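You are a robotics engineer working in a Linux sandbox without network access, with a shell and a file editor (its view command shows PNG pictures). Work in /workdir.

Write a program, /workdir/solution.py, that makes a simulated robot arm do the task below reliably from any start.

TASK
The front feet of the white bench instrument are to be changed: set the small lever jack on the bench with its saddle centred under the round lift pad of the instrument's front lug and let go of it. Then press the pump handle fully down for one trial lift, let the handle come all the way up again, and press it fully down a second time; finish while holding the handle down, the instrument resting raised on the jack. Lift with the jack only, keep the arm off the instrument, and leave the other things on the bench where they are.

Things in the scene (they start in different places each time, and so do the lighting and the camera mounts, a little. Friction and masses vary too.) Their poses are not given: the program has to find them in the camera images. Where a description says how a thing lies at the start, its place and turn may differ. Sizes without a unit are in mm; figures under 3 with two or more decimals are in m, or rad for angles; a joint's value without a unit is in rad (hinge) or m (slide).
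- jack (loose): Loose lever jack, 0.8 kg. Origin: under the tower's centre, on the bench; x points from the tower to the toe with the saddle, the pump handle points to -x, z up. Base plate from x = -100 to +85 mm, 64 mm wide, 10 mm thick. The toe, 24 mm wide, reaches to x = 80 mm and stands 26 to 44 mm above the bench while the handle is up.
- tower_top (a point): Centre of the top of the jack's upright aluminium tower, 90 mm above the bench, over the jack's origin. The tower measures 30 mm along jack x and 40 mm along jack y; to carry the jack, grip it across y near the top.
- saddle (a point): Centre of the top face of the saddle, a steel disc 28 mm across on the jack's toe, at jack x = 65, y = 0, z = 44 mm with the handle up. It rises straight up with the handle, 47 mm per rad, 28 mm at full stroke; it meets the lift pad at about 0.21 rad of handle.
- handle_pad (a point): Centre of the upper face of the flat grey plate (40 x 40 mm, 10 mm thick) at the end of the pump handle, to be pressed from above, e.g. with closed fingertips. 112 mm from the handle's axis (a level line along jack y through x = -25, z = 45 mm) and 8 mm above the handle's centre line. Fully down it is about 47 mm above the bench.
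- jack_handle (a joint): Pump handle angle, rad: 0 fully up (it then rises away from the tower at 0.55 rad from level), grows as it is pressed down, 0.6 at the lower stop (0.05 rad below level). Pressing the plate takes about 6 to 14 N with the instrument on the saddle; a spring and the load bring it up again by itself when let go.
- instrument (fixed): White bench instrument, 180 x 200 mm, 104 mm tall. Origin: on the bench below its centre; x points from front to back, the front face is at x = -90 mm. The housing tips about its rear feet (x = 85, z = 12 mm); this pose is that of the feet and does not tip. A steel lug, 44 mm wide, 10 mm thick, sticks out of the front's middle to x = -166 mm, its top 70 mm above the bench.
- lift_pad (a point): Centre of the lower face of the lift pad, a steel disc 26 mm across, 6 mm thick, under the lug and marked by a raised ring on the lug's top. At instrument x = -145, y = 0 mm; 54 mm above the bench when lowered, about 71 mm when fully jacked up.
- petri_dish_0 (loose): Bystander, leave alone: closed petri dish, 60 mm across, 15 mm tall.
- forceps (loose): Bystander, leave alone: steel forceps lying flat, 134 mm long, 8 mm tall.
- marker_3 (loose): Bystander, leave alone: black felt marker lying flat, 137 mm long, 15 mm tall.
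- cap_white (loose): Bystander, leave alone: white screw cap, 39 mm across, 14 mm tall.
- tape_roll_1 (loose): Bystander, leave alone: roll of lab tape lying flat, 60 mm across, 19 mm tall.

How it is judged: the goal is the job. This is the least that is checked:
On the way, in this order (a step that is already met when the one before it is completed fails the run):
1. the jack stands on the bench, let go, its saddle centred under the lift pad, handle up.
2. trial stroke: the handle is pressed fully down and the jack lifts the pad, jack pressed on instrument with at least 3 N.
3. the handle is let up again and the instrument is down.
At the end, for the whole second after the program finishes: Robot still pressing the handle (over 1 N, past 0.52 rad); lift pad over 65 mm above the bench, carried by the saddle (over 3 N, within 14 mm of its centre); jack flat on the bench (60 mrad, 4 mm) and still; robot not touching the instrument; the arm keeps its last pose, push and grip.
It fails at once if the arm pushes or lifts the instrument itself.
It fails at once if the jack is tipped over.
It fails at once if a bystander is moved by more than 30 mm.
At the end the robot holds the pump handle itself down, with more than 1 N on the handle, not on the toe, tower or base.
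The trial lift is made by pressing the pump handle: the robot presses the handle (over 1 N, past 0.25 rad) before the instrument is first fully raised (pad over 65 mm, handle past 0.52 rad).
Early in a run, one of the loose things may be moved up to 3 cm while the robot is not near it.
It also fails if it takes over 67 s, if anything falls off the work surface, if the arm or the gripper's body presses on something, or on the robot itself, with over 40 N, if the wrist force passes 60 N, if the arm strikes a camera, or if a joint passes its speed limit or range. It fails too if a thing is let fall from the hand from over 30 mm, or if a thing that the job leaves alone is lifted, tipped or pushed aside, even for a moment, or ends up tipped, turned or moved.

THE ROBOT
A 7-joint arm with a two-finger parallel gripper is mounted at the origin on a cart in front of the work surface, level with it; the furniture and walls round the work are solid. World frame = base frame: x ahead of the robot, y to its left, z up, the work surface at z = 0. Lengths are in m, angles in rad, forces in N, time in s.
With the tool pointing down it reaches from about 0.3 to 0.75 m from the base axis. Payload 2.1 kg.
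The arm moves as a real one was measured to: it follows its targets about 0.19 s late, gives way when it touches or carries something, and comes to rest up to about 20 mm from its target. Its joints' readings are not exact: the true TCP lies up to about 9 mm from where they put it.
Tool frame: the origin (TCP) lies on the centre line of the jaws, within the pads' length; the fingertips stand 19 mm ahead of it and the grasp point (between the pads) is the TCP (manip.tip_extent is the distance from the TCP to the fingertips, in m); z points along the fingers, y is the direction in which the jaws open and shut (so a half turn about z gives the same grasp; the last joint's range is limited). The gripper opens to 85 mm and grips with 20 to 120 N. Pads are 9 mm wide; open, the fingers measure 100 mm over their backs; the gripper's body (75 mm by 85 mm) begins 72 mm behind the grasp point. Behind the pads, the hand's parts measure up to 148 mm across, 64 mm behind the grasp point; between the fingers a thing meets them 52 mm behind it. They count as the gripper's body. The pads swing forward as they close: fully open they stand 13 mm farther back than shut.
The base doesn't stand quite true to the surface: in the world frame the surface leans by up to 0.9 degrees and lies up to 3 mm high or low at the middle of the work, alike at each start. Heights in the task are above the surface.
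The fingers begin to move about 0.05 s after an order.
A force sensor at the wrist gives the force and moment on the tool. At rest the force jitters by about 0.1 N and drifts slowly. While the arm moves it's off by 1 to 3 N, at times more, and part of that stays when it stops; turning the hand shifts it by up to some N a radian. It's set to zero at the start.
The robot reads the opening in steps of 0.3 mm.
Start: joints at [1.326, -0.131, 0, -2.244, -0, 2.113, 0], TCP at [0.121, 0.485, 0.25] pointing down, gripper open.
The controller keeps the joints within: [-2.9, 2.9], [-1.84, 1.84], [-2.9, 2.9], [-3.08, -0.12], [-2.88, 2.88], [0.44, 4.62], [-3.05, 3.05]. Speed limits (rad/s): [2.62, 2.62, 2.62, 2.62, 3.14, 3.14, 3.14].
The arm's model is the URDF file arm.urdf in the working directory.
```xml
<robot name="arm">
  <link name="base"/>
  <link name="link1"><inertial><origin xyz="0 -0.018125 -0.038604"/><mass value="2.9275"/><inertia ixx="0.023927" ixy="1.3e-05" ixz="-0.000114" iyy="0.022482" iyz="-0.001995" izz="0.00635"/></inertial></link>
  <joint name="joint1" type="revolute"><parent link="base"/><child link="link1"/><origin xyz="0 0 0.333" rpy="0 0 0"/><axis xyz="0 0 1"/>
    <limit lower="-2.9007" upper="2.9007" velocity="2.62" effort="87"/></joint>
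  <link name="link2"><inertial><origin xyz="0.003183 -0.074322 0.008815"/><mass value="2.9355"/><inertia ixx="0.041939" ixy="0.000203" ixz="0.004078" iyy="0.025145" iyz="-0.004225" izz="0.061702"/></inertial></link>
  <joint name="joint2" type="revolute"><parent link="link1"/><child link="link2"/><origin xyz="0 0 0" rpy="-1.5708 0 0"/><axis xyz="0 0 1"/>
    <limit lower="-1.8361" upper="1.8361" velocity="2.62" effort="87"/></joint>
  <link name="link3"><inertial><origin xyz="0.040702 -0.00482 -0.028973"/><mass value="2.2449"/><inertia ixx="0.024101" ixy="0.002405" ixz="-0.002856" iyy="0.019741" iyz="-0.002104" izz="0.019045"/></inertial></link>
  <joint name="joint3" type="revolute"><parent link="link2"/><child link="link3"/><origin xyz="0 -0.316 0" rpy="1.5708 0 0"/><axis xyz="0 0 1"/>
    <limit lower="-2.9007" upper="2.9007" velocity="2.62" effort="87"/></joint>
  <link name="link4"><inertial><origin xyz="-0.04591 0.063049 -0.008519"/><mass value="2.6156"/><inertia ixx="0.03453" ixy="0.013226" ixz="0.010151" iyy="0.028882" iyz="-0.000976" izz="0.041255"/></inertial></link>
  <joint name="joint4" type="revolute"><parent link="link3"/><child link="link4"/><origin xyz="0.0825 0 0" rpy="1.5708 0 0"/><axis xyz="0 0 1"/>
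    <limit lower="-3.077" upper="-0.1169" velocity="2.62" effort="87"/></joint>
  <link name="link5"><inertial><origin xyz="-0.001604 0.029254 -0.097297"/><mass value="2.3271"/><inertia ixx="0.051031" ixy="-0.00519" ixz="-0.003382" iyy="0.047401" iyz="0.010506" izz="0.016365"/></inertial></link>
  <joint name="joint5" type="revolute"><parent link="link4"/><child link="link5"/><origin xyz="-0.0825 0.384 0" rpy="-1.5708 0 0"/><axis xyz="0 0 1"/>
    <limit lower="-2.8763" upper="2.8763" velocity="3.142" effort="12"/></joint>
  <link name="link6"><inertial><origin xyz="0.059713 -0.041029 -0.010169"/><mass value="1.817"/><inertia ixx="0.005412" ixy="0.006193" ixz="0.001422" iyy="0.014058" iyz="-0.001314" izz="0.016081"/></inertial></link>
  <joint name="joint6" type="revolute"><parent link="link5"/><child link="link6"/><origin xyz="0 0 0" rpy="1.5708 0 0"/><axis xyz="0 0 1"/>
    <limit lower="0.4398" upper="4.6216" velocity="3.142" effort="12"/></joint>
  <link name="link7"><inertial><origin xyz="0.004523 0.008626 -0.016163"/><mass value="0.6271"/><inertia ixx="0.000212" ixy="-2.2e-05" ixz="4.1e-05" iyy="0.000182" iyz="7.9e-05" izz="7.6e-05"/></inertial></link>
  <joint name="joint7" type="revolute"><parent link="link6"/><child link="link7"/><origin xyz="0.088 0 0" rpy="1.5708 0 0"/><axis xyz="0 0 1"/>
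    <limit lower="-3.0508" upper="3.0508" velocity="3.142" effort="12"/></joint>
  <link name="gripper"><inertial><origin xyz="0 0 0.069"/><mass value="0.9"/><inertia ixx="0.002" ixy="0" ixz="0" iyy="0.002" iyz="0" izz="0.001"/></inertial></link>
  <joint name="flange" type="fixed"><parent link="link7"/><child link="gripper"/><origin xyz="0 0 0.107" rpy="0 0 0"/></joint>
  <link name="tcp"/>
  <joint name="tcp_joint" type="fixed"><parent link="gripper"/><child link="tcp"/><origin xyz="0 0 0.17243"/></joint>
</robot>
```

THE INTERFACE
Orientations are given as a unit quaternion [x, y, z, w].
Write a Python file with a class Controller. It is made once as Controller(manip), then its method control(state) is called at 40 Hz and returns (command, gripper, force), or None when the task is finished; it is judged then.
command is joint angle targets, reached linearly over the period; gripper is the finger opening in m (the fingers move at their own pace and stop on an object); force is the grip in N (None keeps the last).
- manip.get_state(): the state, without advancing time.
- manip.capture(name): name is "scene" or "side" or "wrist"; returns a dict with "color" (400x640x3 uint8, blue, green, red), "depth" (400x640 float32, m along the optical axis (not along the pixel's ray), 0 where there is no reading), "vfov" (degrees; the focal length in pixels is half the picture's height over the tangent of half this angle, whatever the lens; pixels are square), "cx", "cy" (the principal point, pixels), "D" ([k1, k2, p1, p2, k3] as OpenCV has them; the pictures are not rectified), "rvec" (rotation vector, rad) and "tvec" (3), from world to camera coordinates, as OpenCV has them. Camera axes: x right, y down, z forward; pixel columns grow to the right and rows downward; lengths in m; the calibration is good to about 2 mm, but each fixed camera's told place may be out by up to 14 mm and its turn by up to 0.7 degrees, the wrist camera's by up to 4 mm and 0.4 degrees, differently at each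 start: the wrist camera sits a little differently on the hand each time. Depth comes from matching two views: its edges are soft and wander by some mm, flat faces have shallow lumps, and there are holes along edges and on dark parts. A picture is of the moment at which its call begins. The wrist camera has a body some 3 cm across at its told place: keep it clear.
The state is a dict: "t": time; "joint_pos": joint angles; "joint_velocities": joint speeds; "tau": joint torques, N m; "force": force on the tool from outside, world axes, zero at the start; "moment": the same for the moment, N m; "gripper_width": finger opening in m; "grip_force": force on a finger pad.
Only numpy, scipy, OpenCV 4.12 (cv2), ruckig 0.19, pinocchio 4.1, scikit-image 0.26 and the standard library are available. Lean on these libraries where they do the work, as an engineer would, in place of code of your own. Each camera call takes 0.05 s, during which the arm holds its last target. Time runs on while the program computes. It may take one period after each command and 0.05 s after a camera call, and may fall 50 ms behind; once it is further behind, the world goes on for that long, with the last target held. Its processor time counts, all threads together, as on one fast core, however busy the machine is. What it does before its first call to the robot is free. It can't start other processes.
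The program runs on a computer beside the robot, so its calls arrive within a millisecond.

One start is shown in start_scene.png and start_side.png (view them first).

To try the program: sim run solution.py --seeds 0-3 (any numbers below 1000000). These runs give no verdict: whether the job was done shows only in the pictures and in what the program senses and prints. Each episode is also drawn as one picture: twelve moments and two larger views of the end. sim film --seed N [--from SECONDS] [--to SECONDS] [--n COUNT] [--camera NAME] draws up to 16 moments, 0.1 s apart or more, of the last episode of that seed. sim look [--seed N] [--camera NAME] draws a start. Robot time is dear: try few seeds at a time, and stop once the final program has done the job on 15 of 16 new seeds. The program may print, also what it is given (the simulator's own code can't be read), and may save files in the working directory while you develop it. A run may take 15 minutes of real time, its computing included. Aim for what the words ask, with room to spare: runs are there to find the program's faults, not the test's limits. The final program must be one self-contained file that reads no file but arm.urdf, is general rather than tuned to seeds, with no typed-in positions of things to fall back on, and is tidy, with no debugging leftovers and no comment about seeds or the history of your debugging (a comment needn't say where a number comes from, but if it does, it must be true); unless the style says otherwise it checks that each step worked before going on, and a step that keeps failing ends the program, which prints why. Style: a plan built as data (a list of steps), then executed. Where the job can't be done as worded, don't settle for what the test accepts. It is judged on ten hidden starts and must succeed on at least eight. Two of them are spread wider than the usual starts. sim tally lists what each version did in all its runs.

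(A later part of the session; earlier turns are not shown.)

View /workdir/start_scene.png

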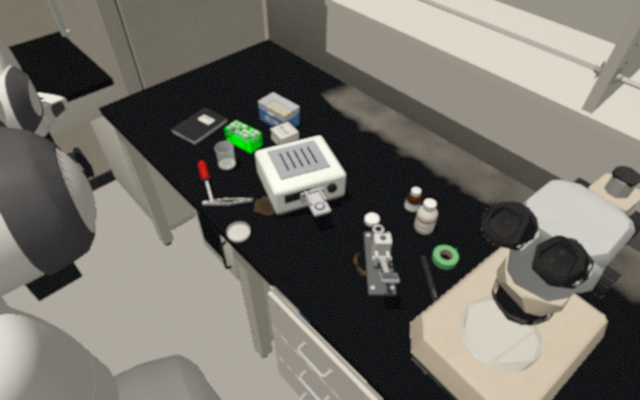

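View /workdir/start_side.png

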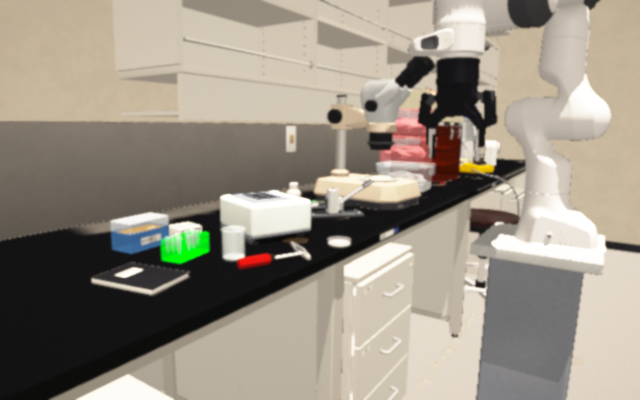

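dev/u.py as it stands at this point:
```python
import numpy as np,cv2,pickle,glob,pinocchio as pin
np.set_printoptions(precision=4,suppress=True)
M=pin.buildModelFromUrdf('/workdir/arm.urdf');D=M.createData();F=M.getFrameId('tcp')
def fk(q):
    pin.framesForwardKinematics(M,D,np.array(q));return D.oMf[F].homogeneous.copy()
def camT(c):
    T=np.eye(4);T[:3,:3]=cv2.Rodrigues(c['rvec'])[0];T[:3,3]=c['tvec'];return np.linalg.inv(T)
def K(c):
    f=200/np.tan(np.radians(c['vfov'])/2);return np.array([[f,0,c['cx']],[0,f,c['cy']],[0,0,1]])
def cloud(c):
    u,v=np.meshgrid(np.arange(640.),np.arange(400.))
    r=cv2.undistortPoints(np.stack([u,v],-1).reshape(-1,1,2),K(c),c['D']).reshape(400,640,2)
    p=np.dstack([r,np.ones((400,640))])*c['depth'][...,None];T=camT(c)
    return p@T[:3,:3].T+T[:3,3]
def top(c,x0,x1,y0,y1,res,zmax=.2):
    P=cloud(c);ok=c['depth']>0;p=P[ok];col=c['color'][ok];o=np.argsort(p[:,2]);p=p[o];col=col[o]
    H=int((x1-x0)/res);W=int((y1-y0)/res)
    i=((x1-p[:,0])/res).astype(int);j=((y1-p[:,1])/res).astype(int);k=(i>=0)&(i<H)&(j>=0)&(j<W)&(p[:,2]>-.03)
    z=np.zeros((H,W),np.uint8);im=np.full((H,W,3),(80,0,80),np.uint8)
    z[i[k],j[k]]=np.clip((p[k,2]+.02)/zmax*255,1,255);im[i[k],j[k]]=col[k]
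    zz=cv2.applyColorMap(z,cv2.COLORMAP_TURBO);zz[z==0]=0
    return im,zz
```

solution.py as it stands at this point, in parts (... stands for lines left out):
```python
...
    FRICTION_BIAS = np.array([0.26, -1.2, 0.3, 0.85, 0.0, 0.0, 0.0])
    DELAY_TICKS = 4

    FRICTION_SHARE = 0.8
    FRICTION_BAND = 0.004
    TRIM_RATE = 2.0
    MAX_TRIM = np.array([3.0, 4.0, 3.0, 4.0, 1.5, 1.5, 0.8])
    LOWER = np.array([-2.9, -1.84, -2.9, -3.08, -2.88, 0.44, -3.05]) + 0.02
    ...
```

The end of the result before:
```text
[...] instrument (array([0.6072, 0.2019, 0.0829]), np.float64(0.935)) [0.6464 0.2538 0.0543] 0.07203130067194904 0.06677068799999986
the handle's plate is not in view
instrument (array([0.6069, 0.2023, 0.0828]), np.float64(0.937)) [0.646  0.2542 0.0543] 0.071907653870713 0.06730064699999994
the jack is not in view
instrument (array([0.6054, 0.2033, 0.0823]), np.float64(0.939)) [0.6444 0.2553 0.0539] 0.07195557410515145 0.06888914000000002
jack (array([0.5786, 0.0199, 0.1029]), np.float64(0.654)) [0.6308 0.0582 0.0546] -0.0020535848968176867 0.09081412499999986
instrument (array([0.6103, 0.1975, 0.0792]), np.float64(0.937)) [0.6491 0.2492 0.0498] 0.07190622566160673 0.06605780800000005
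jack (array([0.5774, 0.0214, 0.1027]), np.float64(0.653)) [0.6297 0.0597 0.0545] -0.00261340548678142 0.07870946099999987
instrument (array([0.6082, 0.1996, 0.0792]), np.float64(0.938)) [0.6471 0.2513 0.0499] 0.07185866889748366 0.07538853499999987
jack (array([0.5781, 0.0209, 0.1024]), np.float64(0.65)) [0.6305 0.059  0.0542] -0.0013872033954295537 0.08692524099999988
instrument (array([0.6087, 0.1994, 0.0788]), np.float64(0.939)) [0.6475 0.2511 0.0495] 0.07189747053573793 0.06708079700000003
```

```bash
cd /workdir; sed -i 's/FRICTION_SHARE = 0.8/FRICTION_SHARE = 0.85/; s/FRICTION_BAND = 0.004/FRICTION_BAND = 0.002/; s/TRIM_RATE = 2.0/TRIM_RATE = 1.3/' solution.py
cat > dev/tail.py <<'E'

import pickle as _pk, time as _tm
_C = Controller
class _M:
    def __init__(s,m,o): s.m=m;s.o=o;s.tip_extent=m.tip_extent
    def capture(s,n):
        c=s.m.capture(n);s.o.caps.append(dict(c,name=n,q=s.o.job.arm.state['joint_pos'],t=s.o.job.arm.state['t']));return c
class Controller(_C):
    def __init__(s,m):
        s.caps=[];s.log=[];s.m=m;super().__init__(_M(m,s))
    def control(s,st):
        r=super().control(st);j=s.job;H=lambda T:None if T is None else T.homogeneous.copy()
        s.log.append(dict(st=st,target=H(j.arm.target),effort=j.arm.effort.copy(),trim=j.arm.trim.copy(),want=j.arm.wanted[0].copy(),jack=H(j.jack),pad=H(j.pad),grasp=H(j.grasp)))
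        if r is None:
            for n in('scene','side','wrist'): j.manip.capture(n)
            f='data/r_%d.pkl'%(abs(s.caps[0]['tvec'][0])*1e6);print(f,'turn',j.turn,j.shift)
            _pk.dump((s.log,s.caps),open(f,'wb'))
        return r
E
cat > dev/go.sh <<'E'
cd /workdir; cat solution.py dev/tail.py > dbg.py; sim run dbg.py --seeds $1
E
sh dev/go.sh 0
```

```text
seed 0: ran (37.36 s, 0.83 s of it while the program computed)
  peaks (forces smoothed over 0.04 s; joint_speed as a share of its limit): {'wrist_N': 28.62, 'joint_speed': 0.25}
  printed:
      0.0 s  survey the bench
      0.0 s  find the lift pad
      3.0 s  find the jack
      4.4 s  plan the placement
      4.7 s  grip the tower
      8.3 s  lift the jack
      9.2 s  carry the jack
     13.0 s  measure the grasp
     13.0 s  slide the saddle under the pad
     16.9 s  set the jack down
     18.1 s  let go
     19.3 s  check the placement
      saddle 1.8 mm off centre, handle at -0.00 rad, lug 72 mm high
     20.3 s  reach for the handle
     22.2 s  trial stroke
      lifted with 8.4 N, stopped at 0.62 rad with 28.3 N
     25.3 s  hold the trial lift
     25.7 s  let the handle up
     29.1 s  check after the trial
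      saddle 2.8 mm off centre, handle at -0.00 rad, lug 72 mm high
     30.3 s  reach for the handle again
     32.2 s  second stroke
      lifted with 8.1 N, stopped at 0.62 rad with 28.0 N
     35.3 s  hold the lift
    Done: the instrument rests raised on the jack.
    data/r_243754.pkl turn -0.3145260915603288 [-0.075 -0.    -0.   ]
seed 0 drawn, picture: /workdir/pics/film_6_0.png
1 run
```

View /workdir/pics/film_6_0.png

```bash
cd /workdir; cat > dev/l.py <<'E'
import sys;sys.path[:0]=['.','dev']
from u import *
import solution as S
log,caps=pickle.load(open(sys.argv[1],'rb'));a,b,n=float(sys.argv[2]),float(sys.argv[3]),int(sys.argv[4])
for l in log[::n]:
    st=l['st']
    if not a<=st['t']<=b: continue
    T=fk(st['joint_pos']);W=fk(l['want']);Ji=np.linalg.inv(l['jack']);R=Ji[:3,:3];p=(Ji@T)[:3,3]
    print('%.2f'%st['t'],'tcp',(p*1e3).round(1),'err',(R@(T-W)[:3,3]*1e3).round(1),'rot',(R@pin.log3(T[:3,:3]@W[:3,:3].T)*1e3).round(0),'F',(R@st['force']).round(1),'eff',(R@l['effort']).round(1),'w %.1f'%(st['gripper_width']*1e3),'a %.3f'%S.handle_angle_at((Ji@T@[0,0,.019,1])[:3]))
print([np.round(np.r_[np.linalg.inv(l['grasp'])[:3,3]*1e3,pin.log3(l['grasp'][:3,:3]@np.diag([1,-1,-1.]))*1e3],1) for l in log[-1:]])
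E
python3 dev/l.py data/r_243754.pkl 5 30 5
```

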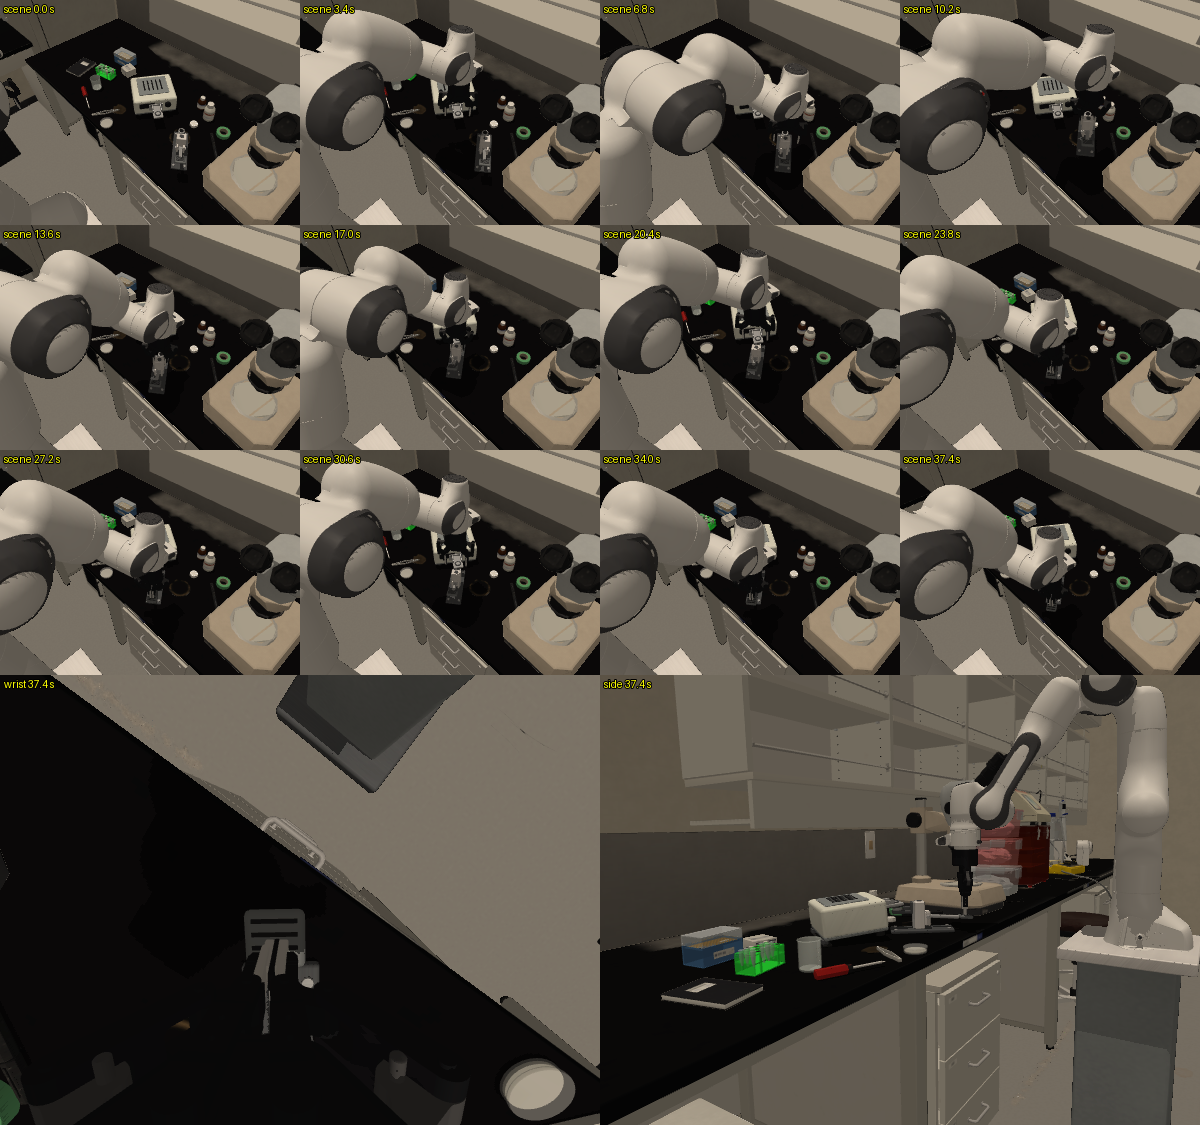

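```text
5.12 tcp [-15.4  15.  151. ] err [-1.9  3.5  3.9] rot [ 8. -4. -6.] F [-0.4 -0.2  0.1] eff [0. 0. 0.] w 85.1 a -1.039
5.24 tcp [-10.    9.6 140.6] err [-1.7  3.8  3.4] rot [ 7. -5. -5.] F [ 0.2 -1.1 -0. ] eff [0. 0. 0.] w 85.1 a -1.112
5.37 tcp [ -5.2   4.5 131.2] err [-0.8  2.9  1.5] rot [ 6. -4. -3.] F [ 0.5 -0.7 -0.3] eff [0. 0. 0.] w 85.1 a -1.194
5.49 tcp [ -2.9   1.8 126.6] err [ 0.1  1.7 -0.5] rot [ 4. -3. -1.] F [ 0.4 -1.  -0.2] eff [0. 0. 0.] w 85.1 a -1.239
5.62 tcp [ -2.5   1.2 126.2] err [ 0.5  1.2 -0.8] rot [ 3. -3. -1.] F [ 0.  -0.4  0.2] eff [0. 0. 0.] w 85.1 a -1.248
5.74 tcp [ -2.5   1.1 126.1] err [0.5 1.1 0.4] rot [ 3. -2. -0.] F [ 0.3 -0.8  0.5] eff [0. 0. 0.] w 85.1 a -1.248
5.87 tcp [ -2.8   1.  121.9] err [0.2 1.  3. ] rot [ 3. -1.  0.] F [ 0.3 -0.9  0.9] eff [0. 0. 0.] w 85.1 a -1.258
5.99 tcp [ -2.9   0.5 111.2] err [0.1 0.5 3.8] rot [ 2. -0.  1.] F [ 1.  -0.4  0.3] eff [0. 0. 0.] w 85.1 a -1.304
6.12 tcp [-3.   0.1 97.9] err [0.  0.1 3. ] rot [ 2. -1.  1.] F [ 0.3 -0.4 -0.2] eff [0. 0. 0.] w 85.1 a -1.398
6.24 tcp [-2.9 -0.1 84.8] err [ 0.1 -0.1  2. ] rot [ 2. -0.  2.] F [-0.1 -0.4 -0.3] eff [0. 0. 0.] w 85.1 a -1.570
6.37 tcp [-2.5 -0.  74.6] err [ 0.5 -0.   0.1] rot [ 1. -0.  3.] F [ 0.1 -0.7 -0.7] eff [0. 0. 0.] w 85.1 a -1.825
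6.49 tcp [-2.3 -0.1 70.8] err [ 0.7 -0.1 -1.2] rot [ 1. -0.  3.] F [ 0.3 -0.6 -0.6] eff [0. 0. 0.] w 85.1 a -1.955
6.62 tcp [-2.2 -0.2 71.1] err [ 0.8 -0.2 -0.9] rot [ 1. -1.  2.] F [ 0.4 -0.4  0.2] eff [0. 0. 0.] w 85.1 a -1.947
6.74 tcp [-2.2 -0.2 71.2] err [ 0.8 -0.2 -0.8] rot [ 1. -1.  2.] F [ 0.3 -0.5  0.1] eff [0. 0. 0.] w 85.1 a -1.945
6.87 tcp [-2.2 -0.2 71.2] err [ 0.8 -0.2 -0.8] rot [ 1. -1.  2.] F [ 0.2 -0.5 -0. ] eff [0. 0. 0.] w 85.1 a -1.945
6.99 tcp [-2.2 -0.2 71.2] err [ 0.8 -0.2 -0.8] rot [ 1. -1.  1.] F [ 0.5 -0.6  0.1] eff [0. 0. 0.] w 85.1 a -1.945
7.12 tcp [-2.2 -0.2 71.2] err [ 0.8 -0.2 -0.8] rot [ 1. -1.  1.] F [ 0.3 -0.5  0. ] eff [0. 0. 0.] w 85.1 a -1.945
7.24 tcp [-2.2 -0.2 71.2] err [ 0.8 -0.2 -0.8] rot [ 1. -1.  1.] F [ 0.4 -0.5  0. ] eff [0. 0. 0.] w 85.1 a -1.945
7.37 tcp [-2.2 -0.2 71.3] err [ 0.8 -0.2 -0.7] rot [ 0. -1.  1.] F [ 0.3 -0.3 -0.1] eff [0. 0. 0.] w 85.1 a -1.943
7.49 tcp [-2.1 -0.3 71.4] err [ 0.9 -0.3 -0.6] rot [ 0. -1.  1.] F [ 0.3 -0.5  0.1] eff [0. 0. 0.] w 85.1 a -1.940
7.62 tcp [-2.1 -0.3 71.5] err [ 0.9 -0.3 -0.5] rot [ 0. -1.  1.] F [ 0.4 -0.5  0.1] eff [0. 0. 0.] w 85.1 a -1.936
7.74 tcp [-2.2 -0.2 71.6] err [ 0.8 -0.2 -0.4] rot [ 0. -1.  1.] F [ 0.4 -0.5  0. ] eff [0. 0. 0.] w 85.1 a -1.931
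7.87 tcp [-2.2 -0.2 71.7] err [ 0.8 -0.2 -0.3] rot [ 0. -1.  1.] F [ 0.4 -0.6 -0.2] eff [0. 0. 0.] w 67.8 a -1.926
7.99 tcp [-2.2 -0.2 71.8] err [ 0.8 -0.2 -0.2] rot [ 0. -1.  1.] F [ 0.4 -0.7 -0.2] eff [0. 0. 0.] w 48.9 a -1.925
8.12 tcp [-2.3  0.3 72.7] err [0.7 0.3 0.7] rot [-0. -1.  1.] F [-0.  -1.4  0. ] eff [0. 0. 0.] w 37.1 a -1.888
8.24 tcp [-2.4  0.3 72.7] err [0.6 0.3 0.7] rot [-0. -1.  1.] F [ 1.  -0.8  0.4] eff [0. 0. 0.] w 37.1 a -1.887
8.37 tcp [-2.4  0.3 72.7] err [0.6 0.3 0.7] rot [-0. -1.  1.] F [ 1.  -0.9  0.1] eff [-0.  -0.1  2.1] w 37.1 a -1.887
8.49 tcp [-2.4  0.3 72.7] err [0.6 0.3 0.7] rot [-0. -1.  1.] F [ 1.  -0.9 -0. ] eff [-0.  -0.1  4.7] w 37.1 a -1.887
8.62 tcp [-2.4  0.2 72.8] err [0.6 0.2 0.8] rot [-0. -1.  1.] F [ 0.3 -0.5 -1.8] eff [-0.  -0.2  7.3] w 37.1 a -1.887
8.74 tcp [-2.3  0.2 72.9] err [0.7 0.2 0.9] rot [-0. -1.  1.] F [ 0.6 -0.3 -4.4] eff [-0.  -0.2  7.8] w 37.1 a -1.885
8.87 tcp [-2.2  0.1 73.2] err [ 0.8  0.1 -0. ] rot [-1. -2.  1.] F [ 0.2 -0.4 -8.6] eff [-0.  -0.2  7.8] w 37.1 a -1.877
8.99 tcp [-2.  -0.1 74.8] err [ 1.  -0.1 -1.1] rot [-2. -3.  1.] F [ 0.2 -0.4 -7.7] eff [-0.  -0.2  7.8] w 37.1 a -1.834
9.12 tcp [-2.1 -0.1 75.7] err [ 0.9 -0.1 -0.8] rot [-1. -2.  1.] F [-0.2 -0.6 -8.1] eff [-0.  -0.2  7.8] w 37.1 a -1.804
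9.24 tcp [-2.3 -0.  75.7] err [ 0.7 -0.  -0.8] rot [-1. -2.  1.] F [-0.1 -0.4 -8.1] eff [-0.  -0.2  7.8] w 37.1 a -1.801
9.37 tcp [-2.3  0.  75.9] err [ 0.7  0.  -1.4] rot [-1. -2.  1.] F [ 0.3 -0.5 -8.7] eff [-0.  -0.2  7.8] w 37.1 a -1.791
9.49 tcp [-2.6  0.  79.2] err [ 0.4  0.  -3.6] rot [-1. -1.  1.] F [-0.1 -0.3 -9.5] eff [-0.  -0.2  7.8] w 37.1 a -1.698
9.62 tcp [-3.  -0.4 90.3] err [ 0.  -0.4 -6.5] rot [-1. -0.  0.] F [ 0.6 -0.9 -9.5] eff [-0.  -0.2  7.8] w 37.1 a -1.484
9.74 tcp [ -3.4  -1.3 111. ] err [-0.4 -1.3 -7.6] rot [-2.  1. -1.] F [ 0.1 -0.3 -9.2] eff [-0.  -0.2  7.8] w 37.1 a -1.296
9.87 tcp [ -3.9  -2.2 137.7] err [-0.9 -2.2 -6.2] rot [-4.  2. -2.] F [-0.1 -0.4 -8.5] eff [-0.  -0.2  7.8] w 37.1 a -1.195
9.99 tcp [ -4.5  -2.3 164.5] err [-1.5 -2.3 -3.2] rot [-6.  2. -2.] F [ 0.2  0.6 -7.9] eff [-0.  -0.2  7.8] w 37.1 a -1.144
10.12 tcp [ -5.   -1.8 185.8] err [-2.  -1.8  0.2] rot [-7.  2. -2.] F [ 0.7 -0.9 -7.1] eff [-0.  -0.2  7.8] w 37.1 a -1.118
10.24 tcp [ -5.3  -1.  197.3] err [-2.3 -1.   2.6] rot [-7.  2. -1.] F [ 0.  -0.  -6.5] eff [-0.  -0.2  7.8] w 37.1 a -1.107
10.37 tcp [ -5.3  -0.4 199.2] err [-2.3 -0.4  2.3] rot [-6.  2. -1.] F [ 0.2 -0.6 -7.8] eff [-0.  -0.2  7.8] w 37.1 a -1.107
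10.49 tcp [ -5.4  -0.1 197.8] err [-2.4 -0.1  0.8] rot [-4.  4. -2.] F [ 0.1 -0.6 -8.5] eff [-0.  -0.2  7.8] w 37.1 a -1.106
10.62 tcp [ -5.2   0.8 197.2] err [-2.1 -1.3  0.2] rot [-3.  5. -1.] F [ 0.1 -1.3 -7.9] eff [-0.  -0.2  7.8] w 37.1 a -1.109
10.74 tcp [ -4.5   6.3 197. ] err [-1.2 -4.4 -0.2] rot [-1.  5.  2.] F [ 0.1 -2.4 -7.9] eff [-0.  -0.2  7.8] w 37.1 a -1.114
10.87 tcp [ -3.8  20.8 196.8] err [ 0.  -7.1 -0.6] rot [-1.  5.  3.] F [-0.4 -1.8 -8.2] eff [-0.  -0.2  7.8] w 37.1 a -1.119
10.99 tcp [ -3.5  43.3 197. ] err [ 1.  -6.9 -0.8] rot [-0.  4.  3.] F [ 0.2 -0.9 -8.5] eff [-0.  -0.2  7.8] w 37.1 a -1.121
11.12 tcp [ -3.8  68.3 197.7] err [ 1.4 -4.5 -0.5] rot [0. 4. 3.] F [-0.5 -0.2 -8.4] eff [-0.  -0.2  7.8] w 37.1 a -1.119
11.24 tcp [ -4.9  90.  198.5] err [ 0.9 -1.1  0.1] rot [1. 3. 2.] F [ 0.3  1.  -8.2] eff [-0.  -0.2  7.8] w 37.1 a -1.111
11.37 tcp [ -6.3 103.1 199.2] err [-0.3  1.9  0.6] rot [0. 2. 1.] F [-0.2  1.1 -8. ] eff [-0.  -0.2  7.8] w 37.1 a -1.100
11.49 tcp [ -7.4 106.5 199.5] err [-1.3  2.5  0.9] rot [-0.  1.  1.] F [-0.2  0.3 -8.1] eff [-0.  -0.2  7.8] w 37.1 a -1.092
11.62 tcp [ -7.4 105.7 199.5] err [-1.2  1.5  0.9] rot [-1. -0. -0.] F [ 0.1 -0.5 -8.2] eff [-0.  -0.2  7.8] w 37.1 a -1.092
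11.74 tcp [ -7.3 105.  198.9] err [-1.2  0.8  2.4] rot [-1. -1. -2.] F [ 0.2 -1.  -7.2] eff [-0.  -0.2  7.8] w 37.1 a -1.093
11.87 tcp [ -7.  105.  193.2] err [-0.9  0.8  5.3] rot [-1. -2. -2.] F [-0.3 -0.3 -6.5] eff [-0.  -0.2  7.8] w 37.1 a -1.099
11.99 tcp [ -6.8 105.2 178.8] err [-0.8  1.   6.6] rot [-1. -2. -2.] F [ 0.3 -0.5 -7.3] eff [-0.  -0.2  7.8] w 37.1 a -1.111
12.12 tcp [ -6.7 105.2 159.1] err [-0.8  1.   5.5] rot [ 0. -3. -2.] F [ 0.3 -0.8 -7.9] eff [-0.  -0.2  7.8] w 37.1 a -1.130
12.24 tcp [ -6.5 105.3 138.9] err [-0.7  1.   4. ] rot [ 2. -2. -3.] F [ 0.5 -0.1 -8.3] eff [-0.  -0.2  7.8] w 37.1 a -1.161
12.37 tcp [ -6.1 105.3 119.8] err [-0.3  1.   2.6] rot [ 3. -2. -3.] F [ 0.4 -0.3 -8.9] eff [-0.  -0.2  7.8] w 37.1 a -1.214
12.49 tcp [ -5.6 105.3 104.7] err [0.1 0.9 0.4] rot [ 4. -2. -3.] F [ 0.5 -0.  -9.1] eff [-0.  -0.2  7.8] w 37.1 a -1.291
12.62 tcp [ -5.  105.4  97.6] err [ 0.6  1.  -1.7] rot [ 5. -2. -3.] F [ 0.4 -0.5 -8.8] eff [-0.  -0.2  7.8] w 37.1 a -1.354
12.74 tcp [ -4.9 105.3  97.1] err [ 0.7  0.9 -1.6] rot [ 4. -2. -2.] F [ 0.2 -0.3 -8.2] eff [-0.  -0.2  7.8] w 37.1 a -1.362
12.87 tcp [ -4.6 105.   97.9] err [ 1.   0.6 -0.8] rot [ 3. -3. -2.] F [ 0.3 -0.6 -7.9] eff [-0.  -0.2  7.8] w 37.1 a -1.362
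12.99 tcp [-1.9  0.6 96.2] err [ 1.1  0.5 -0.5] rot [ 2. -3. -1.] F [ 0.3 -0.6 -7.8] eff [ 0.  -0.2  7.8] w 37.1 a -1.442
13.26 tcp [-1.9  0.5 96.3] err [ 1.   0.4 -0.3] rot [ 2. -3. -0.] F [ 0.4 -0.6 -8.1] eff [ 0.  -0.2  7.8] w 37.1 a -1.440
13.38 tcp [-2.2  0.6 95.4] err [0.5 0.6 1.8] rot [ 2. -1. -0.] F [ 0.2 -0.5 -7.4] eff [ 0.  -0.2  7.8] w 37.1 a -1.443
13.51 tcp [-2.   0.6 90.3] err [-0.   0.9  3.6] rot [ 2.  0. -0.] F [ 0.2  0.  -7.6] eff [ 0.  -0.2  7.8] w 37.1 a -1.509
13.63 tcp [-1.3  0.  83. ] err [-0.   0.5  2.9] rot [ 1. -0. -1.] F [-0.  -0.5 -8.6] eff [ 0.  -0.2  7.8] w 37.1 a -1.649
13.76 tcp [-1.1 -0.2 77.8] err [-0.   0.4  0.4] rot [ 1. -0. -1.] F [ 0.4 -0.5 -8.9] eff [ 0.  -0.2  7.8] w 37.1 a -1.775
13.88 tcp [-1.2 -0.1 76.8] err [-0.2  0.5 -0.5] rot [ 1.  0. -1.] F [ 0.1 -0.6 -8.1] eff [ 0.  -0.2  7.8] w 37.1 a -1.798
14.01 tcp [-1.2 -0.1 76.8] err [-0.2  0.5 -0.5] rot [ 1.  0. -1.] F [ 0.4 -0.3 -7.7] eff [ 0.  -0.2  7.8] w 37.1 a -1.798
14.13 tcp [-0.6 -0.2 77. ] err [-1.6 -0.2 -0.3] rot [ 1. -0. -1.] F [-0.4 -0.4 -8.2] eff [ 0.  -0.2  7.8] w 37.1 a -1.811
14.26 tcp [ 3.9  0.3 77.4] err [-2.5 -1.4  0.1] rot [-0. -3.  1.] F [-0.4 -0.7 -8.3] eff [ 0.  -0.2  7.8] w 37.1 a -1.905
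14.38 tcp [10.3  1.8 77.7] err [-2.  -1.7  0.5] rot [-1. -4.  1.] F [-0.2 -0.9 -8.1] eff [ 0.  -0.2  7.8] w 37.1 a -2.009
14.51 tcp [16.8  4.  77.8] err [-1.5 -1.3  0.5] rot [-1. -4.  2.] F [ 0.2 -0.4 -7.5] eff [ 0.  -0.2  7.8] w 37.1 a -2.092
14.63 tcp [23.1  6.3 77.6] err [-1.2 -0.9  0.3] rot [-1. -4.  1.] F [-0.1 -0.7 -8.3] eff [ 0.  -0.2  7.8] w 37.1 a -2.156
14.76 tcp [29.2  8.5 77.4] err [-1.1 -0.6  0.1] rot [-0. -3.  1.] F [ 0.1 -0.5 -8.2] eff [ 0.  -0.2  7.8] w 37.1 a -2.207
14.88 tcp [35.2 10.4 77.2] err [-1.  -0.5 -0.1] rot [-0. -2.  1.] F [-0.3 -0.7 -8.5] eff [ 0.  -0.2  7.8] w 37.1 a -2.246
15.01 tcp [41.2 12.3 77.1] err [-1.  -0.5 -0.2] rot [-0. -2.  1.] F [-0.3 -0.4 -8.2] eff [ 0.  -0.2  7.8] w 37.1 a -2.278
15.13 tcp [47.2 14.1 77.1] err [-1.  -0.5 -0.2] rot [-0. -2.  1.] F [-0.3  0.  -8. ] eff [ 0.  -0.2  7.8] w 37.1 a -2.303
15.26 tcp [53.1 16.  77.1] err [-1.1 -0.5 -0.2] rot [-0. -1.  1.] F [-0.1 -0.5 -8.3] eff [ 0.  -0.2  7.8] w 37.1 a -2.324
15.38 tcp [59.1 17.8 77.1] err [-1.1 -0.5 -0.2] rot [-0. -1.  0.] F [-0.3 -0.7 -8.2] eff [ 0.  -0.2  7.8] w 37.1 a -2.343
15.51 tcp [65.  19.7 77.1] err [-1.  -0.4 -0.2] rot [-0. -1.  0.] F [-0.1 -0.5 -8.2] eff [ 0.  -0.2  7.8] w 37.1 a -2.359
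15.63 tcp [70.2 21.3 77.1] err [ 0.2 -0.  -0.2] rot [-0. -1.  0.] F [ 1.1 -0.6 -8.2] eff [ 0.  -0.2  7.8] w 37.1 a -2.372
15.76 tcp [71.8 21.7 77. ] err [ 1.2  0.2 -0.3] rot [-0. -1.  0.] F [ 0.3 -0.5 -8. ] eff [ 0.  -0.2  7.8] w 37.1 a -2.376
15.88 tcp [71.8 21.7 77. ] err [ 1.2  0.2 -0.3] rot [-0. -1.  0.] F [ 0.3 -0.9 -8.2] eff [ 0.  -0.2  7.8] w 37.1 a -2.376
16.01 tcp [71.8 21.7 77. ] err [ 1.2  0.2 -0.3] rot [-0. -1.  0.] F [ 0.4 -0.2 -8.1] eff [ 0.  -0.2  7.8] w 37.1 a -2.376
16.13 tcp [71.8 21.7 77. ] err [ 1.1  0.2 -0.3] rot [-0. -1.  0.] F [ 0.3 -0.4 -8.1] eff [ 0.  -0.2  7.8] w 37.1 a -2.376
16.26 tcp [71.8 21.7 77. ] err [ 1.1  0.2 -0.3] rot [-0. -1.  0.] F [ 0.5 -0.5 -8.1] eff [ 0.  -0.2  7.8] w 37.1 a -2.376
16.38 tcp [71.7 21.7 77. ] err [ 1.1  0.2 -0.3] rot [-0. -1.  0.] F [ 0.3 -0.3 -8. ] eff [ 0.  -0.2  7.8] w 37.1 a -2.376
16.51 tcp [71.7 21.7 77. ] err [ 1.1  0.2 -0.3] rot [-0. -1.  0.] F [ 0.4 -0.3 -8.2] eff [ 0.  -0.2  7.8] w 37.1 a -2.376
16.63 tcp [71.6 21.8 76.9] err [ 1.   0.2 -0.4] rot [-0. -1.  0.] F [ 0.2 -0.6 -8.1] eff [ 0.  -0.2  7.8] w 37.1 a -2.377
16.76 tcp [71.5 21.8 76.8] err [ 0.9  0.3 -0.5] rot [-0. -1.  0.] F [ 0.4 -0.2 -8.2] eff [ 0.  -0.2  7.8] w 37.1 a -2.377
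16.88 tcp [71.5 21.8 76.8] err [ 0.8  0.3 -0.5] rot [-0. -0.  0.] F [ 0.5 -0.5 -8.1] eff [ 0.  -0.2  7.8] w 37.1 a -2.378
17.01 tcp [-0.2 -0.3 76.7] err [ 0.8  0.3 -0.5] rot [ 0. -0.  0.] F [ 0.4 -0.6 -8.2] eff [ 0.  -0.2  7.8] w 37.1 a -1.826
17.13 tcp [-0.6 -0.2 76.2] err [0.4 0.5 0.4] rot [0. 1. 0.] F [ 0.4 -0.4 -7.7] eff [ 0.  -0.2  7.8] w 37.1 a -1.829
17.26 tcp [-1.4  0.2 74.8] err [-0.3  0.8  0.8] rot [1. 3. 0.] F [ 0.2 -0.5 -8.1] eff [ 0.  -0.2  7.8] w 37.1 a -1.850
17.38 tcp [-1.9  0.4 73.2] err [-0.9  1.   1. ] rot [2. 5. 1.] F [-0.5 -0.7 -6.9] eff [ 0.  -0.2  7.8] w 37.1 a -1.884
17.51 tcp [-1.4  0.2 73.1] err [-0.4  0.9  1.4] rot [2. 4. 1.] F [-0.1 -0.9 -7.7] eff [ 0.  -0.2  6.4] w 37.1 a -1.898
17.63 tcp [-1.5  0.3 73. ] err [-0.5  0.9  1.2] rot [2. 4. 1.] F [-0.3 -0.6 -6.2] eff [ 0.  -0.1  4.1] w 37.1 a -1.901
17.76 tcp [-1.6  0.3 72.9] err [-0.5  0.9  1.1] rot [2. 4. 1.] F [-0.6 -0.9 -3.5] eff [ 0.  -0.   1.8] w 37.1 a -1.902
17.88 tcp [-1.6  0.3 72.8] err [-0.6  0.9  1.1] rot [2. 4. 1.] F [-0.6 -0.9 -1.3] eff [-0.   0.  -0.5] w 37.1 a -1.903
18.01 tcp [-1.7  0.3 72.8] err [-0.6  1.   1. ] rot [2. 4. 1.] F [-0.6 -1.1  1.2] eff [-0.  0. -1.] w 37.1 a -1.903
18.13 tcp [-1.9  0.4 72.4] err [-0.2  0.1 -0.3] rot [ 0.  1. -0.] F [ 0.1 -0.9 -3.6] eff [0. 0. 0.] w 39.5 a -1.908
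18.26 tcp [-2.4  0.6 71.5] err [-0.7  0.3 -1.3] rot [1. 2. 0.] F [-0.1 -0.7  0.1] eff [0. 0. 0.] w 58.1 a -1.926
18.38 tcp [-2.3  0.6 71.5] err [-0.7  0.3 -1.3] rot [1. 2. 0.] F [ 0.4 -0.6 -0.1] eff [0. 0. 0.] w 76.9 a -1.926
18.51 tcp [-2.3  0.6 71.5] err [-0.7  0.3 -1.3] rot [1. 2. 0.] F [ 0.1 -0.6 -0.2] eff [0. 0. 0.] w 85.1 a -1.926
18.63 tcp [-2.3  0.6 72. ] err [-0.7  0.3 -2.1] rot [1. 2. 0.] F [ 0.1 -0.7 -1. ] eff [0. 0. 0.] w 85.1 a -1.909
18.76 tcp [-2.   0.2 76.9] err [-0.4 -0.1 -4.1] rot [ 0.  2. -0.] F [ 0.2 -0.5 -0.8] eff [0. 0. 0.] w 85.1 a -1.769
18.88 tcp [-1.5 -0.5 88.9] err [ 0.2 -0.8 -4.7] rot [-0.  2. -1.] F [ 0.8 -0.7 -0.4] eff [0. 0. 0.] w 85.1 a -1.540
19.01 tcp [ -1.3  -0.8 104.3] err [ 0.3 -1.1 -3.3] rot [-1.  2. -1.] F [-0.1 -0.8 -0.4] eff [0. 0. 0.] w 85.1 a -1.379
19.13 tcp [ -1.6  -0.8 117.4] err [-0.1 -1.  -0.9] rot [-2.  2. -1.] F [ 0.  -0.8  0.5] eff [0. 0. 0.] w 85.1 a -1.294
19.26 tcp [ -2.1  -0.5 123.7] err [-0.6 -0.8  1.3] rot [-2.  2. -0.] F [ 0.1 -0.2  0.4] eff [0. 0. 0.] w 85.1 a -1.260
19.38 tcp [ -2.2  -0.5 124. ] err [-0.7 -0.7  1.2] rot [-2.  2. -0.] F [ 0.3 -0.4 -0.2] eff [0. 0. 0.] w 85.1 a -1.258
19.51 tcp [ -2.2  -0.5 124.1] err [-0.3 -0.7  0. ] rot [-2.  3. -0.] F [ 0.3 -0.7 -0.6] eff [0. 0. 0.] w 85.1 a -1.257
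19.63 tcp [ -3.   -0.3 127.6] err [ 1.2 -0.5 -2.7] rot [-3.  2.  0.] F [ 0.9 -0.2 -0.7] eff [0. 0. 0.] w 85.1 a -1.233
19.76 tcp [ -6.   -0.1 137.2] err [ 2.1 -0.2 -3.8] rot [-3.  2. -0.] F [ 0.2 -0.6 -0.5] eff [0. 0. 0.] w 85.1 a -1.167
19.88 tcp [-10.3  -0.1 149.3] err [ 1.7 -0.1 -2.6] rot [-3.  2. -1.] F [-0.2 -0.4 -0.1] eff [0. 0. 0.] w 85.1 a -1.098
20.01 tcp [-14.   -0.1 158.6] err [ 0.4 -0.1  0. ] rot [-4.  2. -1.] F [ 0.1 -0.4  0.3] eff [0. 0. 0.] w 85.1 a -1.052
20.13 tcp [-15.7  -0.1 161.4] err [-0.7 -0.1  1.4] rot [-4.  1. -0.] F [ 0.2 -0.6  0.3] eff [0. 0. 0.] w 85.1 a -1.034
20.26 tcp [-16.5   1.2 161.2] err [-0.9  0.   1.1] rot [-4.  2.  0.] F [ 0.7 -0.4 -0.1] eff [0. 0. 0.] w 85.1 a -1.026
20.57 tcp [-16.5   1.3 161.1] err [-0.7  0.1  1. ] rot [-4.  2.  0.] F [ 0.6 -0.7 -0.4] eff [0. 0. 0.] w 75.4 a -1.026
20.70 tcp [-18.2   1.3 160.4] err [0.7 0.2 0.6] rot [-2.  4.  0.] F [ 1.2 -0.7 -0.5] eff [0. 0. 0.] w 56.5 a -1.008
20.82 tcp [-26.1   1.  158.8] err [ 3.   0.  -0.3] rot [-1.  6.  0.] F [ 0.8 -0.6  0. ] eff [0. 0. 0.] w 37.7 a -0.924
20.95 tcp [-42.1   0.4 157. ] err [ 4.8 -0.4 -0.8] rot [-0.  7.  0.] F [ 0.5 -0.6  0.1] eff [0. 0. 0.] w 19.2 a -0.753
21.07 tcp [-63.1  -0.3 155.7] err [ 4.8 -0.8 -0.6] rot [ 0.  6. -0.] F [ 0.8 -1.2 -0.3] eff [0. 0. 0.] w 0.9 a -0.545
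21.20 tcp [-84.2  -0.6 155. ] err [ 3.2 -0.8  0.1] rot [-0.  4.  0.] F [-0.  -0.9  0.5] eff [0. 0. 0.] w 0.0 a -0.370
21.32 tcp [-100.4   -0.3  154.8] err [ 0.2 -0.4  0.9] rot [-1.  2.  0.] F [-0.6 -0.8 -0.2] eff [0. 0. 0.] w 0.0 a -0.260
21.45 tcp [-107.8    0.3  155.1] err [-2.2  0.3  1.6] rot [-2. -0.  1.] F [-0.1 -0.6 -0.1] eff [0. 0. 0.] w 0.0 a -0.218
21.57 tcp [-108.7    0.5  155.1] err [-2.4  0.5  1.7] rot [-2. -1.  1.] F [ 0.6 -0.6 -0.2] eff [0. 0. 0.] w 0.0 a -0.213
21.70 tcp [-108.7    0.6  154.6] err [-2.4  0.6  1.5] rot [-1. -0.  0.] F [ 0.2 -0.6 -0.3] eff [0. 0. 0.] w 0.0 a -0.210
21.82 tcp [-108.1    0.4  152.3] err [-1.8  0.4  2.8] rot [-1. -0.  1.] F [ 0.8 -0.8  0.2] eff [0. 0. 0.] w 0.0 a -0.200
21.95 tcp [-107.3    0.3  146.8] err [-1.   0.3  2.6] rot [-1. -1.  1.] F [ 0.4 -0.5  0. ] eff [0. 0. 0.] w 0.0 a -0.170
22.07 tcp [-106.9    0.4  142.2] err [-0.6  0.4  0.6] rot [-1. -1.  1.] F [ 0.4 -0.8 -0.2] eff [0. 0. 0.] w 0.0 a -0.142
22.20 tcp [-106.8    0.4  141.3] err [-0.5  0.4 -0.2] rot [-0. -0.  1.] F [ 0.4 -0.6 -0. ] eff [0. 0. 0.] w 0.0 a -0.136
22.32 tcp [-106.8    0.4  141.3] err [-0.3  0.4  0.1] rot [-0. -0.  1.] F [ 0.3 -0.5  0. ] eff [-0.  0. -0.] w 0.0 a -0.136
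22.45 tcp [-107.8    0.5  140.2] err [0.5 0.5 0.9] rot [-0.  0.  1.] F [ 0.7 -0.5  0.3] eff [-0.3 -0.  -0.4] w 0.0 a -0.123
22.57 tcp [-110.8    0.6  136.8] err [0.2 0.6 0.7] rot [ 1.  1. -0.] F [ 0.3 -0.4  0.2] eff [-0.3 -0.  -0.3] w 0.0 a -0.082
22.70 tcp [-114.2    0.7  133. ] err [-0.5  0.7  0.1] rot [ 1.  2. -1.] F [ 0.4 -0.5 -0.2] eff [-0.1  0.  -0.1] w 0.0 a -0.037
22.82 tcp [-116.5    0.6  129.9] err [-0.2  0.6  0.4] rot [ 1.  1. -1.] F [1.2 0.1 0.9] eff [-0.1 -0.  -0.1] w 0.0 a -0.003
22.95 tcp [-117.7    0.6  127.9] err [0.9 0.6 1.9] rot [ 0. -1. -1.] F [0.2 0.  2.1] eff [-0.8 -0.  -1.3] w -0.0 a 0.018
23.07 tcp [-119.8    0.8  125.1] err [1.  0.8 2.7] rot [ 0. -1. -1.] F [ 0.9 -0.7  2.1] eff [-1.  -0.  -1.7] w -0.0 a 0.048
23.20 tcp [-122.5    0.9  120.8] err [0.5 0.9 2. ] rot [ 1. -1. -1.] F [0.9 0.1 1.7] eff [-1.   0.  -1.9] w -0.0 a 0.094
23.32 tcp [-125.1    1.   116.1] err [-0.1  1.   1. ] rot [ 2.  0. -2.] F [ 1.1 -0.3  1.7] eff [-0.9  0.  -1.9] w -0.0 a 0.141
23.45 tcp [-127.2    1.2  112. ] err [-0.4  1.2  0.7] rot [ 2.  1. -2.] F [ 0.7 -0.2  1.9] eff [-0.8 -0.  -2. ] w -0.0 a 0.182
23.57 tcp [-128.8    1.2  108.3] err [-0.3  1.2  0.8] rot [ 3.  1. -2.] F [ 0.7 -0.   5.5] eff [-0.8 -0.  -2.3] w -0.0 a 0.218
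23.70 tcp [-129.2    1.3  107.5] err [0.9 1.3 3.9] rot [ 2. -0. -2.] F [-0.3  0.4  8.4] eff [-1.9  0.  -5.6] w -0.0 a 0.226
23.82 tcp [-130.2    1.4  105.5] err [1.3 1.4 6. ] rot [ 2. -2. -2.] F [ 2.4 -0.3  8.3] eff [-2.4  0.  -7.3] w -0.0 a 0.245
23.95 tcp [-132.3    1.6  100.4] err [0.5 1.6 4.8] rot [ 2. -3. -2.] F [ 2.9 -0.5  7.8] eff [-2.3  0.  -8.1] w -0.0 a 0.293
24.07 tcp [-134.3    1.8   93.9] err [-0.4  1.8  2.4] rot [ 3. -1. -3.] F [ 2.6 -0.1  7. ] eff [-1.8 -0.  -7.9] w -0.0 a 0.354
24.20 tcp [-135.7    1.9   88.2] err [-0.9  1.9  0.8] rot [ 4.  1. -4.] F [ 1.7 -0.4  8.1] eff [-1.4  0.  -8. ] w -0.0 a 0.406
24.32 tcp [-136.6    2.    83.7] err [-1.   2.   0.4] rot [ 5.  2. -5.] F [ 1.1 -0.5  8.8] eff [-1.  -0.  -8.4] w -0.0 a 0.446
24.45 tcp [-137.3    2.1   79.6] err [-1.   2.1  0.5] rot [ 6.  2. -6.] F [ 0.4 -0.4  8.4] eff [-0.7  0.  -8.5] w -0.0 a 0.482
24.57 tcp [-137.8    2.3   75.5] err [-1.1  2.3  0.6] rot [ 6.  2. -6.] F [ 0.7 -0.2  8.4] eff [-0.4  0.  -8.5] w -0.0 a 0.519
24.70 tcp [-138.2    2.4   71.4] err [-1.1  2.4  0.7] rot [ 7.  2. -7.] F [-0.3  0.3  8.6] eff [-0.1  0.  -8.8] w 0.0 a 0.555
24.82 tcp [-138.4    2.5   67.4] err [-1.1  2.5  0.9] rot [ 7.  3. -7.] F [-0.5  0.3  8.6] eff [ 0.2  0.  -9. ] w -0.0 a 0.591
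24.95 tcp [-138.4    2.4   65.4] err [-1.1  2.4  3.1] rot [ 8.  3. -7.] F [-5.   2.1 19.4] eff [  0.8   0.  -14.3] w -0.0 a 0.608
25.07 tcp [-138.6    2.5   65.1] err [-1.4  2.5  6.9] rot [ 8.  4. -7.] F [-3.7  1.5 22.7] eff [  1.1   0.  -19.3] w -0.0 a 0.611
25.20 tcp [-138.6    2.5   64.6] err [-1.5  2.5  7.2] rot [ 8.  4. -7.] F [-4.6  1.8 26.4] eff [  1.4   0.  -21.5] w -0.0 a 0.615
25.32 tcp [-138.7    2.6   64.4] err [-1.6  2.6  7. ] rot [ 8.  4. -7.] F [-4.2  1.8 28.1] eff [  1.4   0.  -21.8] w -0.0 a 0.617
25.45 tcp [-138.7    2.6   64.4] err [-1.6  2.6  7. ] rot [ 8.  4. -7.] F [-4.2  1.6 28.2] eff [  1.4   0.  -21.8] w -0.0 a 0.617
25.57 tcp [-138.7    2.6   64.4] err [-1.6  2.6  7. ] rot [ 8.  4. -7.] F [-4.3  1.7 28.2] eff [  1.4   0.  -21.8] w -0.0 a 0.617
25.70 tcp [-138.7    2.6   64.4] err [-1.6  2.6  7. ] rot [ 8.  4. -7.] F [-4.3  1.6 28.2] eff [  1.4   0.  -21.9] w -0.0 a 0.617
25.82 tcp [-138.6    2.6   64.4] err [-1.6  2.6  7. ] rot [ 8.  4. -7.] F [-4.4  1.7 28. ] eff [  1.5   0.  -21.9] w -0.0 a 0.617
25.95 tcp [-138.7    2.6   64.4] err [-1.5  2.6  6.1] rot [ 8.  4. -7.] F [-4.2  1.7 28.1] eff [  1.5   0.  -21.9] w -0.0 a 0.617
26.07 tcp [-138.6    2.5   64.6] err [-1.3  2.5  3.4] rot [ 8.  4. -7.] F [-4.6  1.7 26.2] eff [  1.5   0.  -22. ] w -0.0 a 0.615
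26.20 tcp [-138.7    2.5   65.5] err [-1.4  2.5 -0.5] rot [ 8.  4. -7.] F [-1.   1.  17.7] eff [  1.3   0.  -20.9] w -0.0 a 0.608
26.32 tcp [-138.7    2.5   65.7] err [-1.6  2.5 -5.7] rot [ 8.  4. -7.] F [ 0.1  0.8 14.8] eff [  1.    0.  -17.8] w -0.0 a 0.605
26.45 tcp [-138.6    2.6   66.5] err [ -2.    2.6 -10.3] rot [ 8.  5. -7.] F [ 1.1 -0.9  7.5] eff [  0.6   0.  -12.3] w -0.0 a 0.598
26.57 tcp [-138.2    2.4   68.9] err [ -2.4   2.4 -13.4] rot [ 9.  7. -7.] F [-0.4 -0.6  6.5] eff [ 0.3  0.  -8.1] w -0.0 a 0.578
26.70 tcp [-137.4    2.    76.4] err [ -2.7   2.  -11.3] rot [ 9. 10. -6.] F [-0.9  0.4  6. ] eff [-0.   0.  -6.7] w -0.0 a 0.511
26.82 tcp [-135.8    1.8   86.6] err [-2.3  1.8 -6.4] rot [ 7.  7. -5.] F [-1.1  0.4  6.4] eff [-0.6  0.  -6.3] w -0.0 a 0.420
26.95 tcp [-133.5    1.6   95.9] err [-1.6  1.6 -2.4] rot [ 4.  2. -2.] F [0.3 0.5 6.5] eff [-1.1  0.  -6.3] w -0.0 a 0.335
27.07 tcp [-131.2    1.5  102.9] err [-1.1  1.5 -0.5] rot [ 2. -2. -0.] F [1.6 0.1 6.5] eff [-1.6  0.  -6.4] w -0.0 a 0.269
27.20 tcp [-129.2    1.3  108. ] err [-1.1  1.3 -0.5] rot [ 1. -3.  2.] F [1.4 0.3 6.3] eff [-2.   0.  -6.3] w -0.0 a 0.221
27.32 tcp [-129.     1.4  109.7] err [-3.2  1.4 -3.8] rot [3. 1. 2.] F [ 2.9 -1.1  0.5] eff [-1.1 -0.  -3.2] w -0.0 a 0.207
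27.45 tcp [-127.8    1.2  111.7] err [-4.5  1.2 -6.7] rot [4. 3. 3.] F [ 0.1 -0.2  1.2] eff [-0.5 -0.  -1.4] w -0.0 a 0.187
27.57 tcp [-124.7    0.8  117.1] err [-4.2  0.8 -5.9] rot [4. 5. 3.] F [-0.   0.3  1.1] eff [-0.4  0.  -1. ] w -0.0 a 0.131
27.70 tcp [-120.2    0.4  124.2] err [-2.7  0.4 -3.4] rot [2. 2. 3.] F [ 0.1 -0.1  0.8] eff [-0.4  0.  -0.8] w -0.0 a 0.057
27.82 tcp [-116.1    0.3  130.4] err [-1.8  0.3 -1.7] rot [ 0. -1.  4.] F [ 0.3 -0.4  0.2] eff [-0.4 -0.  -0.7] w 0.0 a -0.009
27.95 tcp [-112.8   -0.1  134.6] err [-1.9 -0.1 -1.7] rot [-1. -2.  4.] F [ 0.  -0.8  0.2] eff [-0.2  0.  -0.3] w 0.0 a -0.056
28.07 tcp [-109.9   -0.5  137.9] err [-1.8 -0.5 -1.6] rot [-1. -2.  3.] F [ 0.3 -0.7  0.4] eff [-0.1 -0.  -0.1] w 0.0 a -0.095
28.20 tcp [-107.5   -0.7  140.3] err [-0.9 -0.7 -0.8] rot [-2. -3.  3.] F [ 0.3 -0.5 -0.2] eff [-0.2  0.  -0.2] w 0.0 a -0.126
28.32 tcp [-107.    -0.7  141. ] err [-0.7 -0.7 -0.5] rot [-2. -3.  4.] F [ 0.2 -0.8 -0. ] eff [-0.1 -0.  -0.1] w 0.0 a -0.133
28.45 tcp [-107.    -0.6  141. ] err [-0.7 -0.6 -0.5] rot [-2. -3.  4.] F [ 0.2 -0.4 -0.1] eff [0. 0. 0.] w 0.0 a -0.133
28.57 tcp [-106.9   -0.7  141.1] err [-0.6 -0.7 -0.5] rot [-2. -3.  4.] F [ 0.6 -0.9 -0. ] eff [0. 0. 0.] w 0.0 a -0.134
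28.70 tcp [-106.4   -0.8  142. ] err [-0.1 -0.8 -1.6] rot [-2. -4.  3.] F [ 0.4 -0.7 -0.5] eff [0. 0. 0.] w 0.0 a -0.143
28.82 tcp [-106.1   -0.7  146.7] err [ 0.2 -0.7 -2.6] rot [-1. -3.  3.] F [-0.2 -0.5 -0.6] eff [0. 0. 0.] w 0.0 a -0.177
28.95 tcp [-106.    -0.5  153.3] err [ 0.3 -0.5 -1.6] rot [-1. -2.  2.] F [ 0.5 -0.6  0.3] eff [0. 0. 0.] w 0.0 a -0.218
29.07 tcp [-106.2   -0.4  156.6] err [ 0.1 -0.4  0.2] rot [-1. -2.  2.] F [ 0.4 -1.   0.2] eff [0. 0. 0.] w 0.0 a -0.236
29.20 tcp [-106.3   -0.3  156.8] err [-0.2 -0.3  0.3] rot [-0. -2.  1.] F [ 0.1 -0.8 -0.1] eff [0. 0. 0.] w 9.7 a -0.237
29.32 tcp [-104.8   -0.2  156.9] err [-1.7 -0.2  0.3] rot [-1. -2.  1.] F [-0.4 -1.1  0.2] eff [0. 0. 0.] w 28.3 a -0.246
29.45 tcp [-97.2   0.  157.6] err [-4.5  0.   0.6] rot [-1. -4.  1.] F [-0.8 -0.5  0.1] eff [0. 0. 0.] w 47.1 a -0.296
29.57 tcp [-80.9   0.2 159. ] err [-6.   0.2  1.3] rot [-2. -5.  1.] F [-0.7 -0.2 -0.2] eff [0. 0. 0.] w 66.0 a -0.417
29.70 tcp [-59.4   0.2 160.2] err [-5.6  0.2  1.7] rot [-2. -5.  0.] F [ 0.5 -0.9 -0.6] eff [0. 0. 0.] w 84.2 a -0.599
29.82 tcp [-38.1   0.1 160.6] err [-3.9  0.1  1.4] rot [-1. -3. -0.] F [ 1.3 -0.1  0.3] eff [0. 0. 0.] w 85.1 a -0.804
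29.95 tcp [-21.9   0.  160. ] err [-1.1  0.   0.2] rot [-1. -1. -0.] F [ 1.4 -0.4 -0.3] eff [0. 0. 0.] w 85.1 a -0.970
[array([ 1. , -0.6, 72.8, -0.2, -0.8,  2.4])]
```

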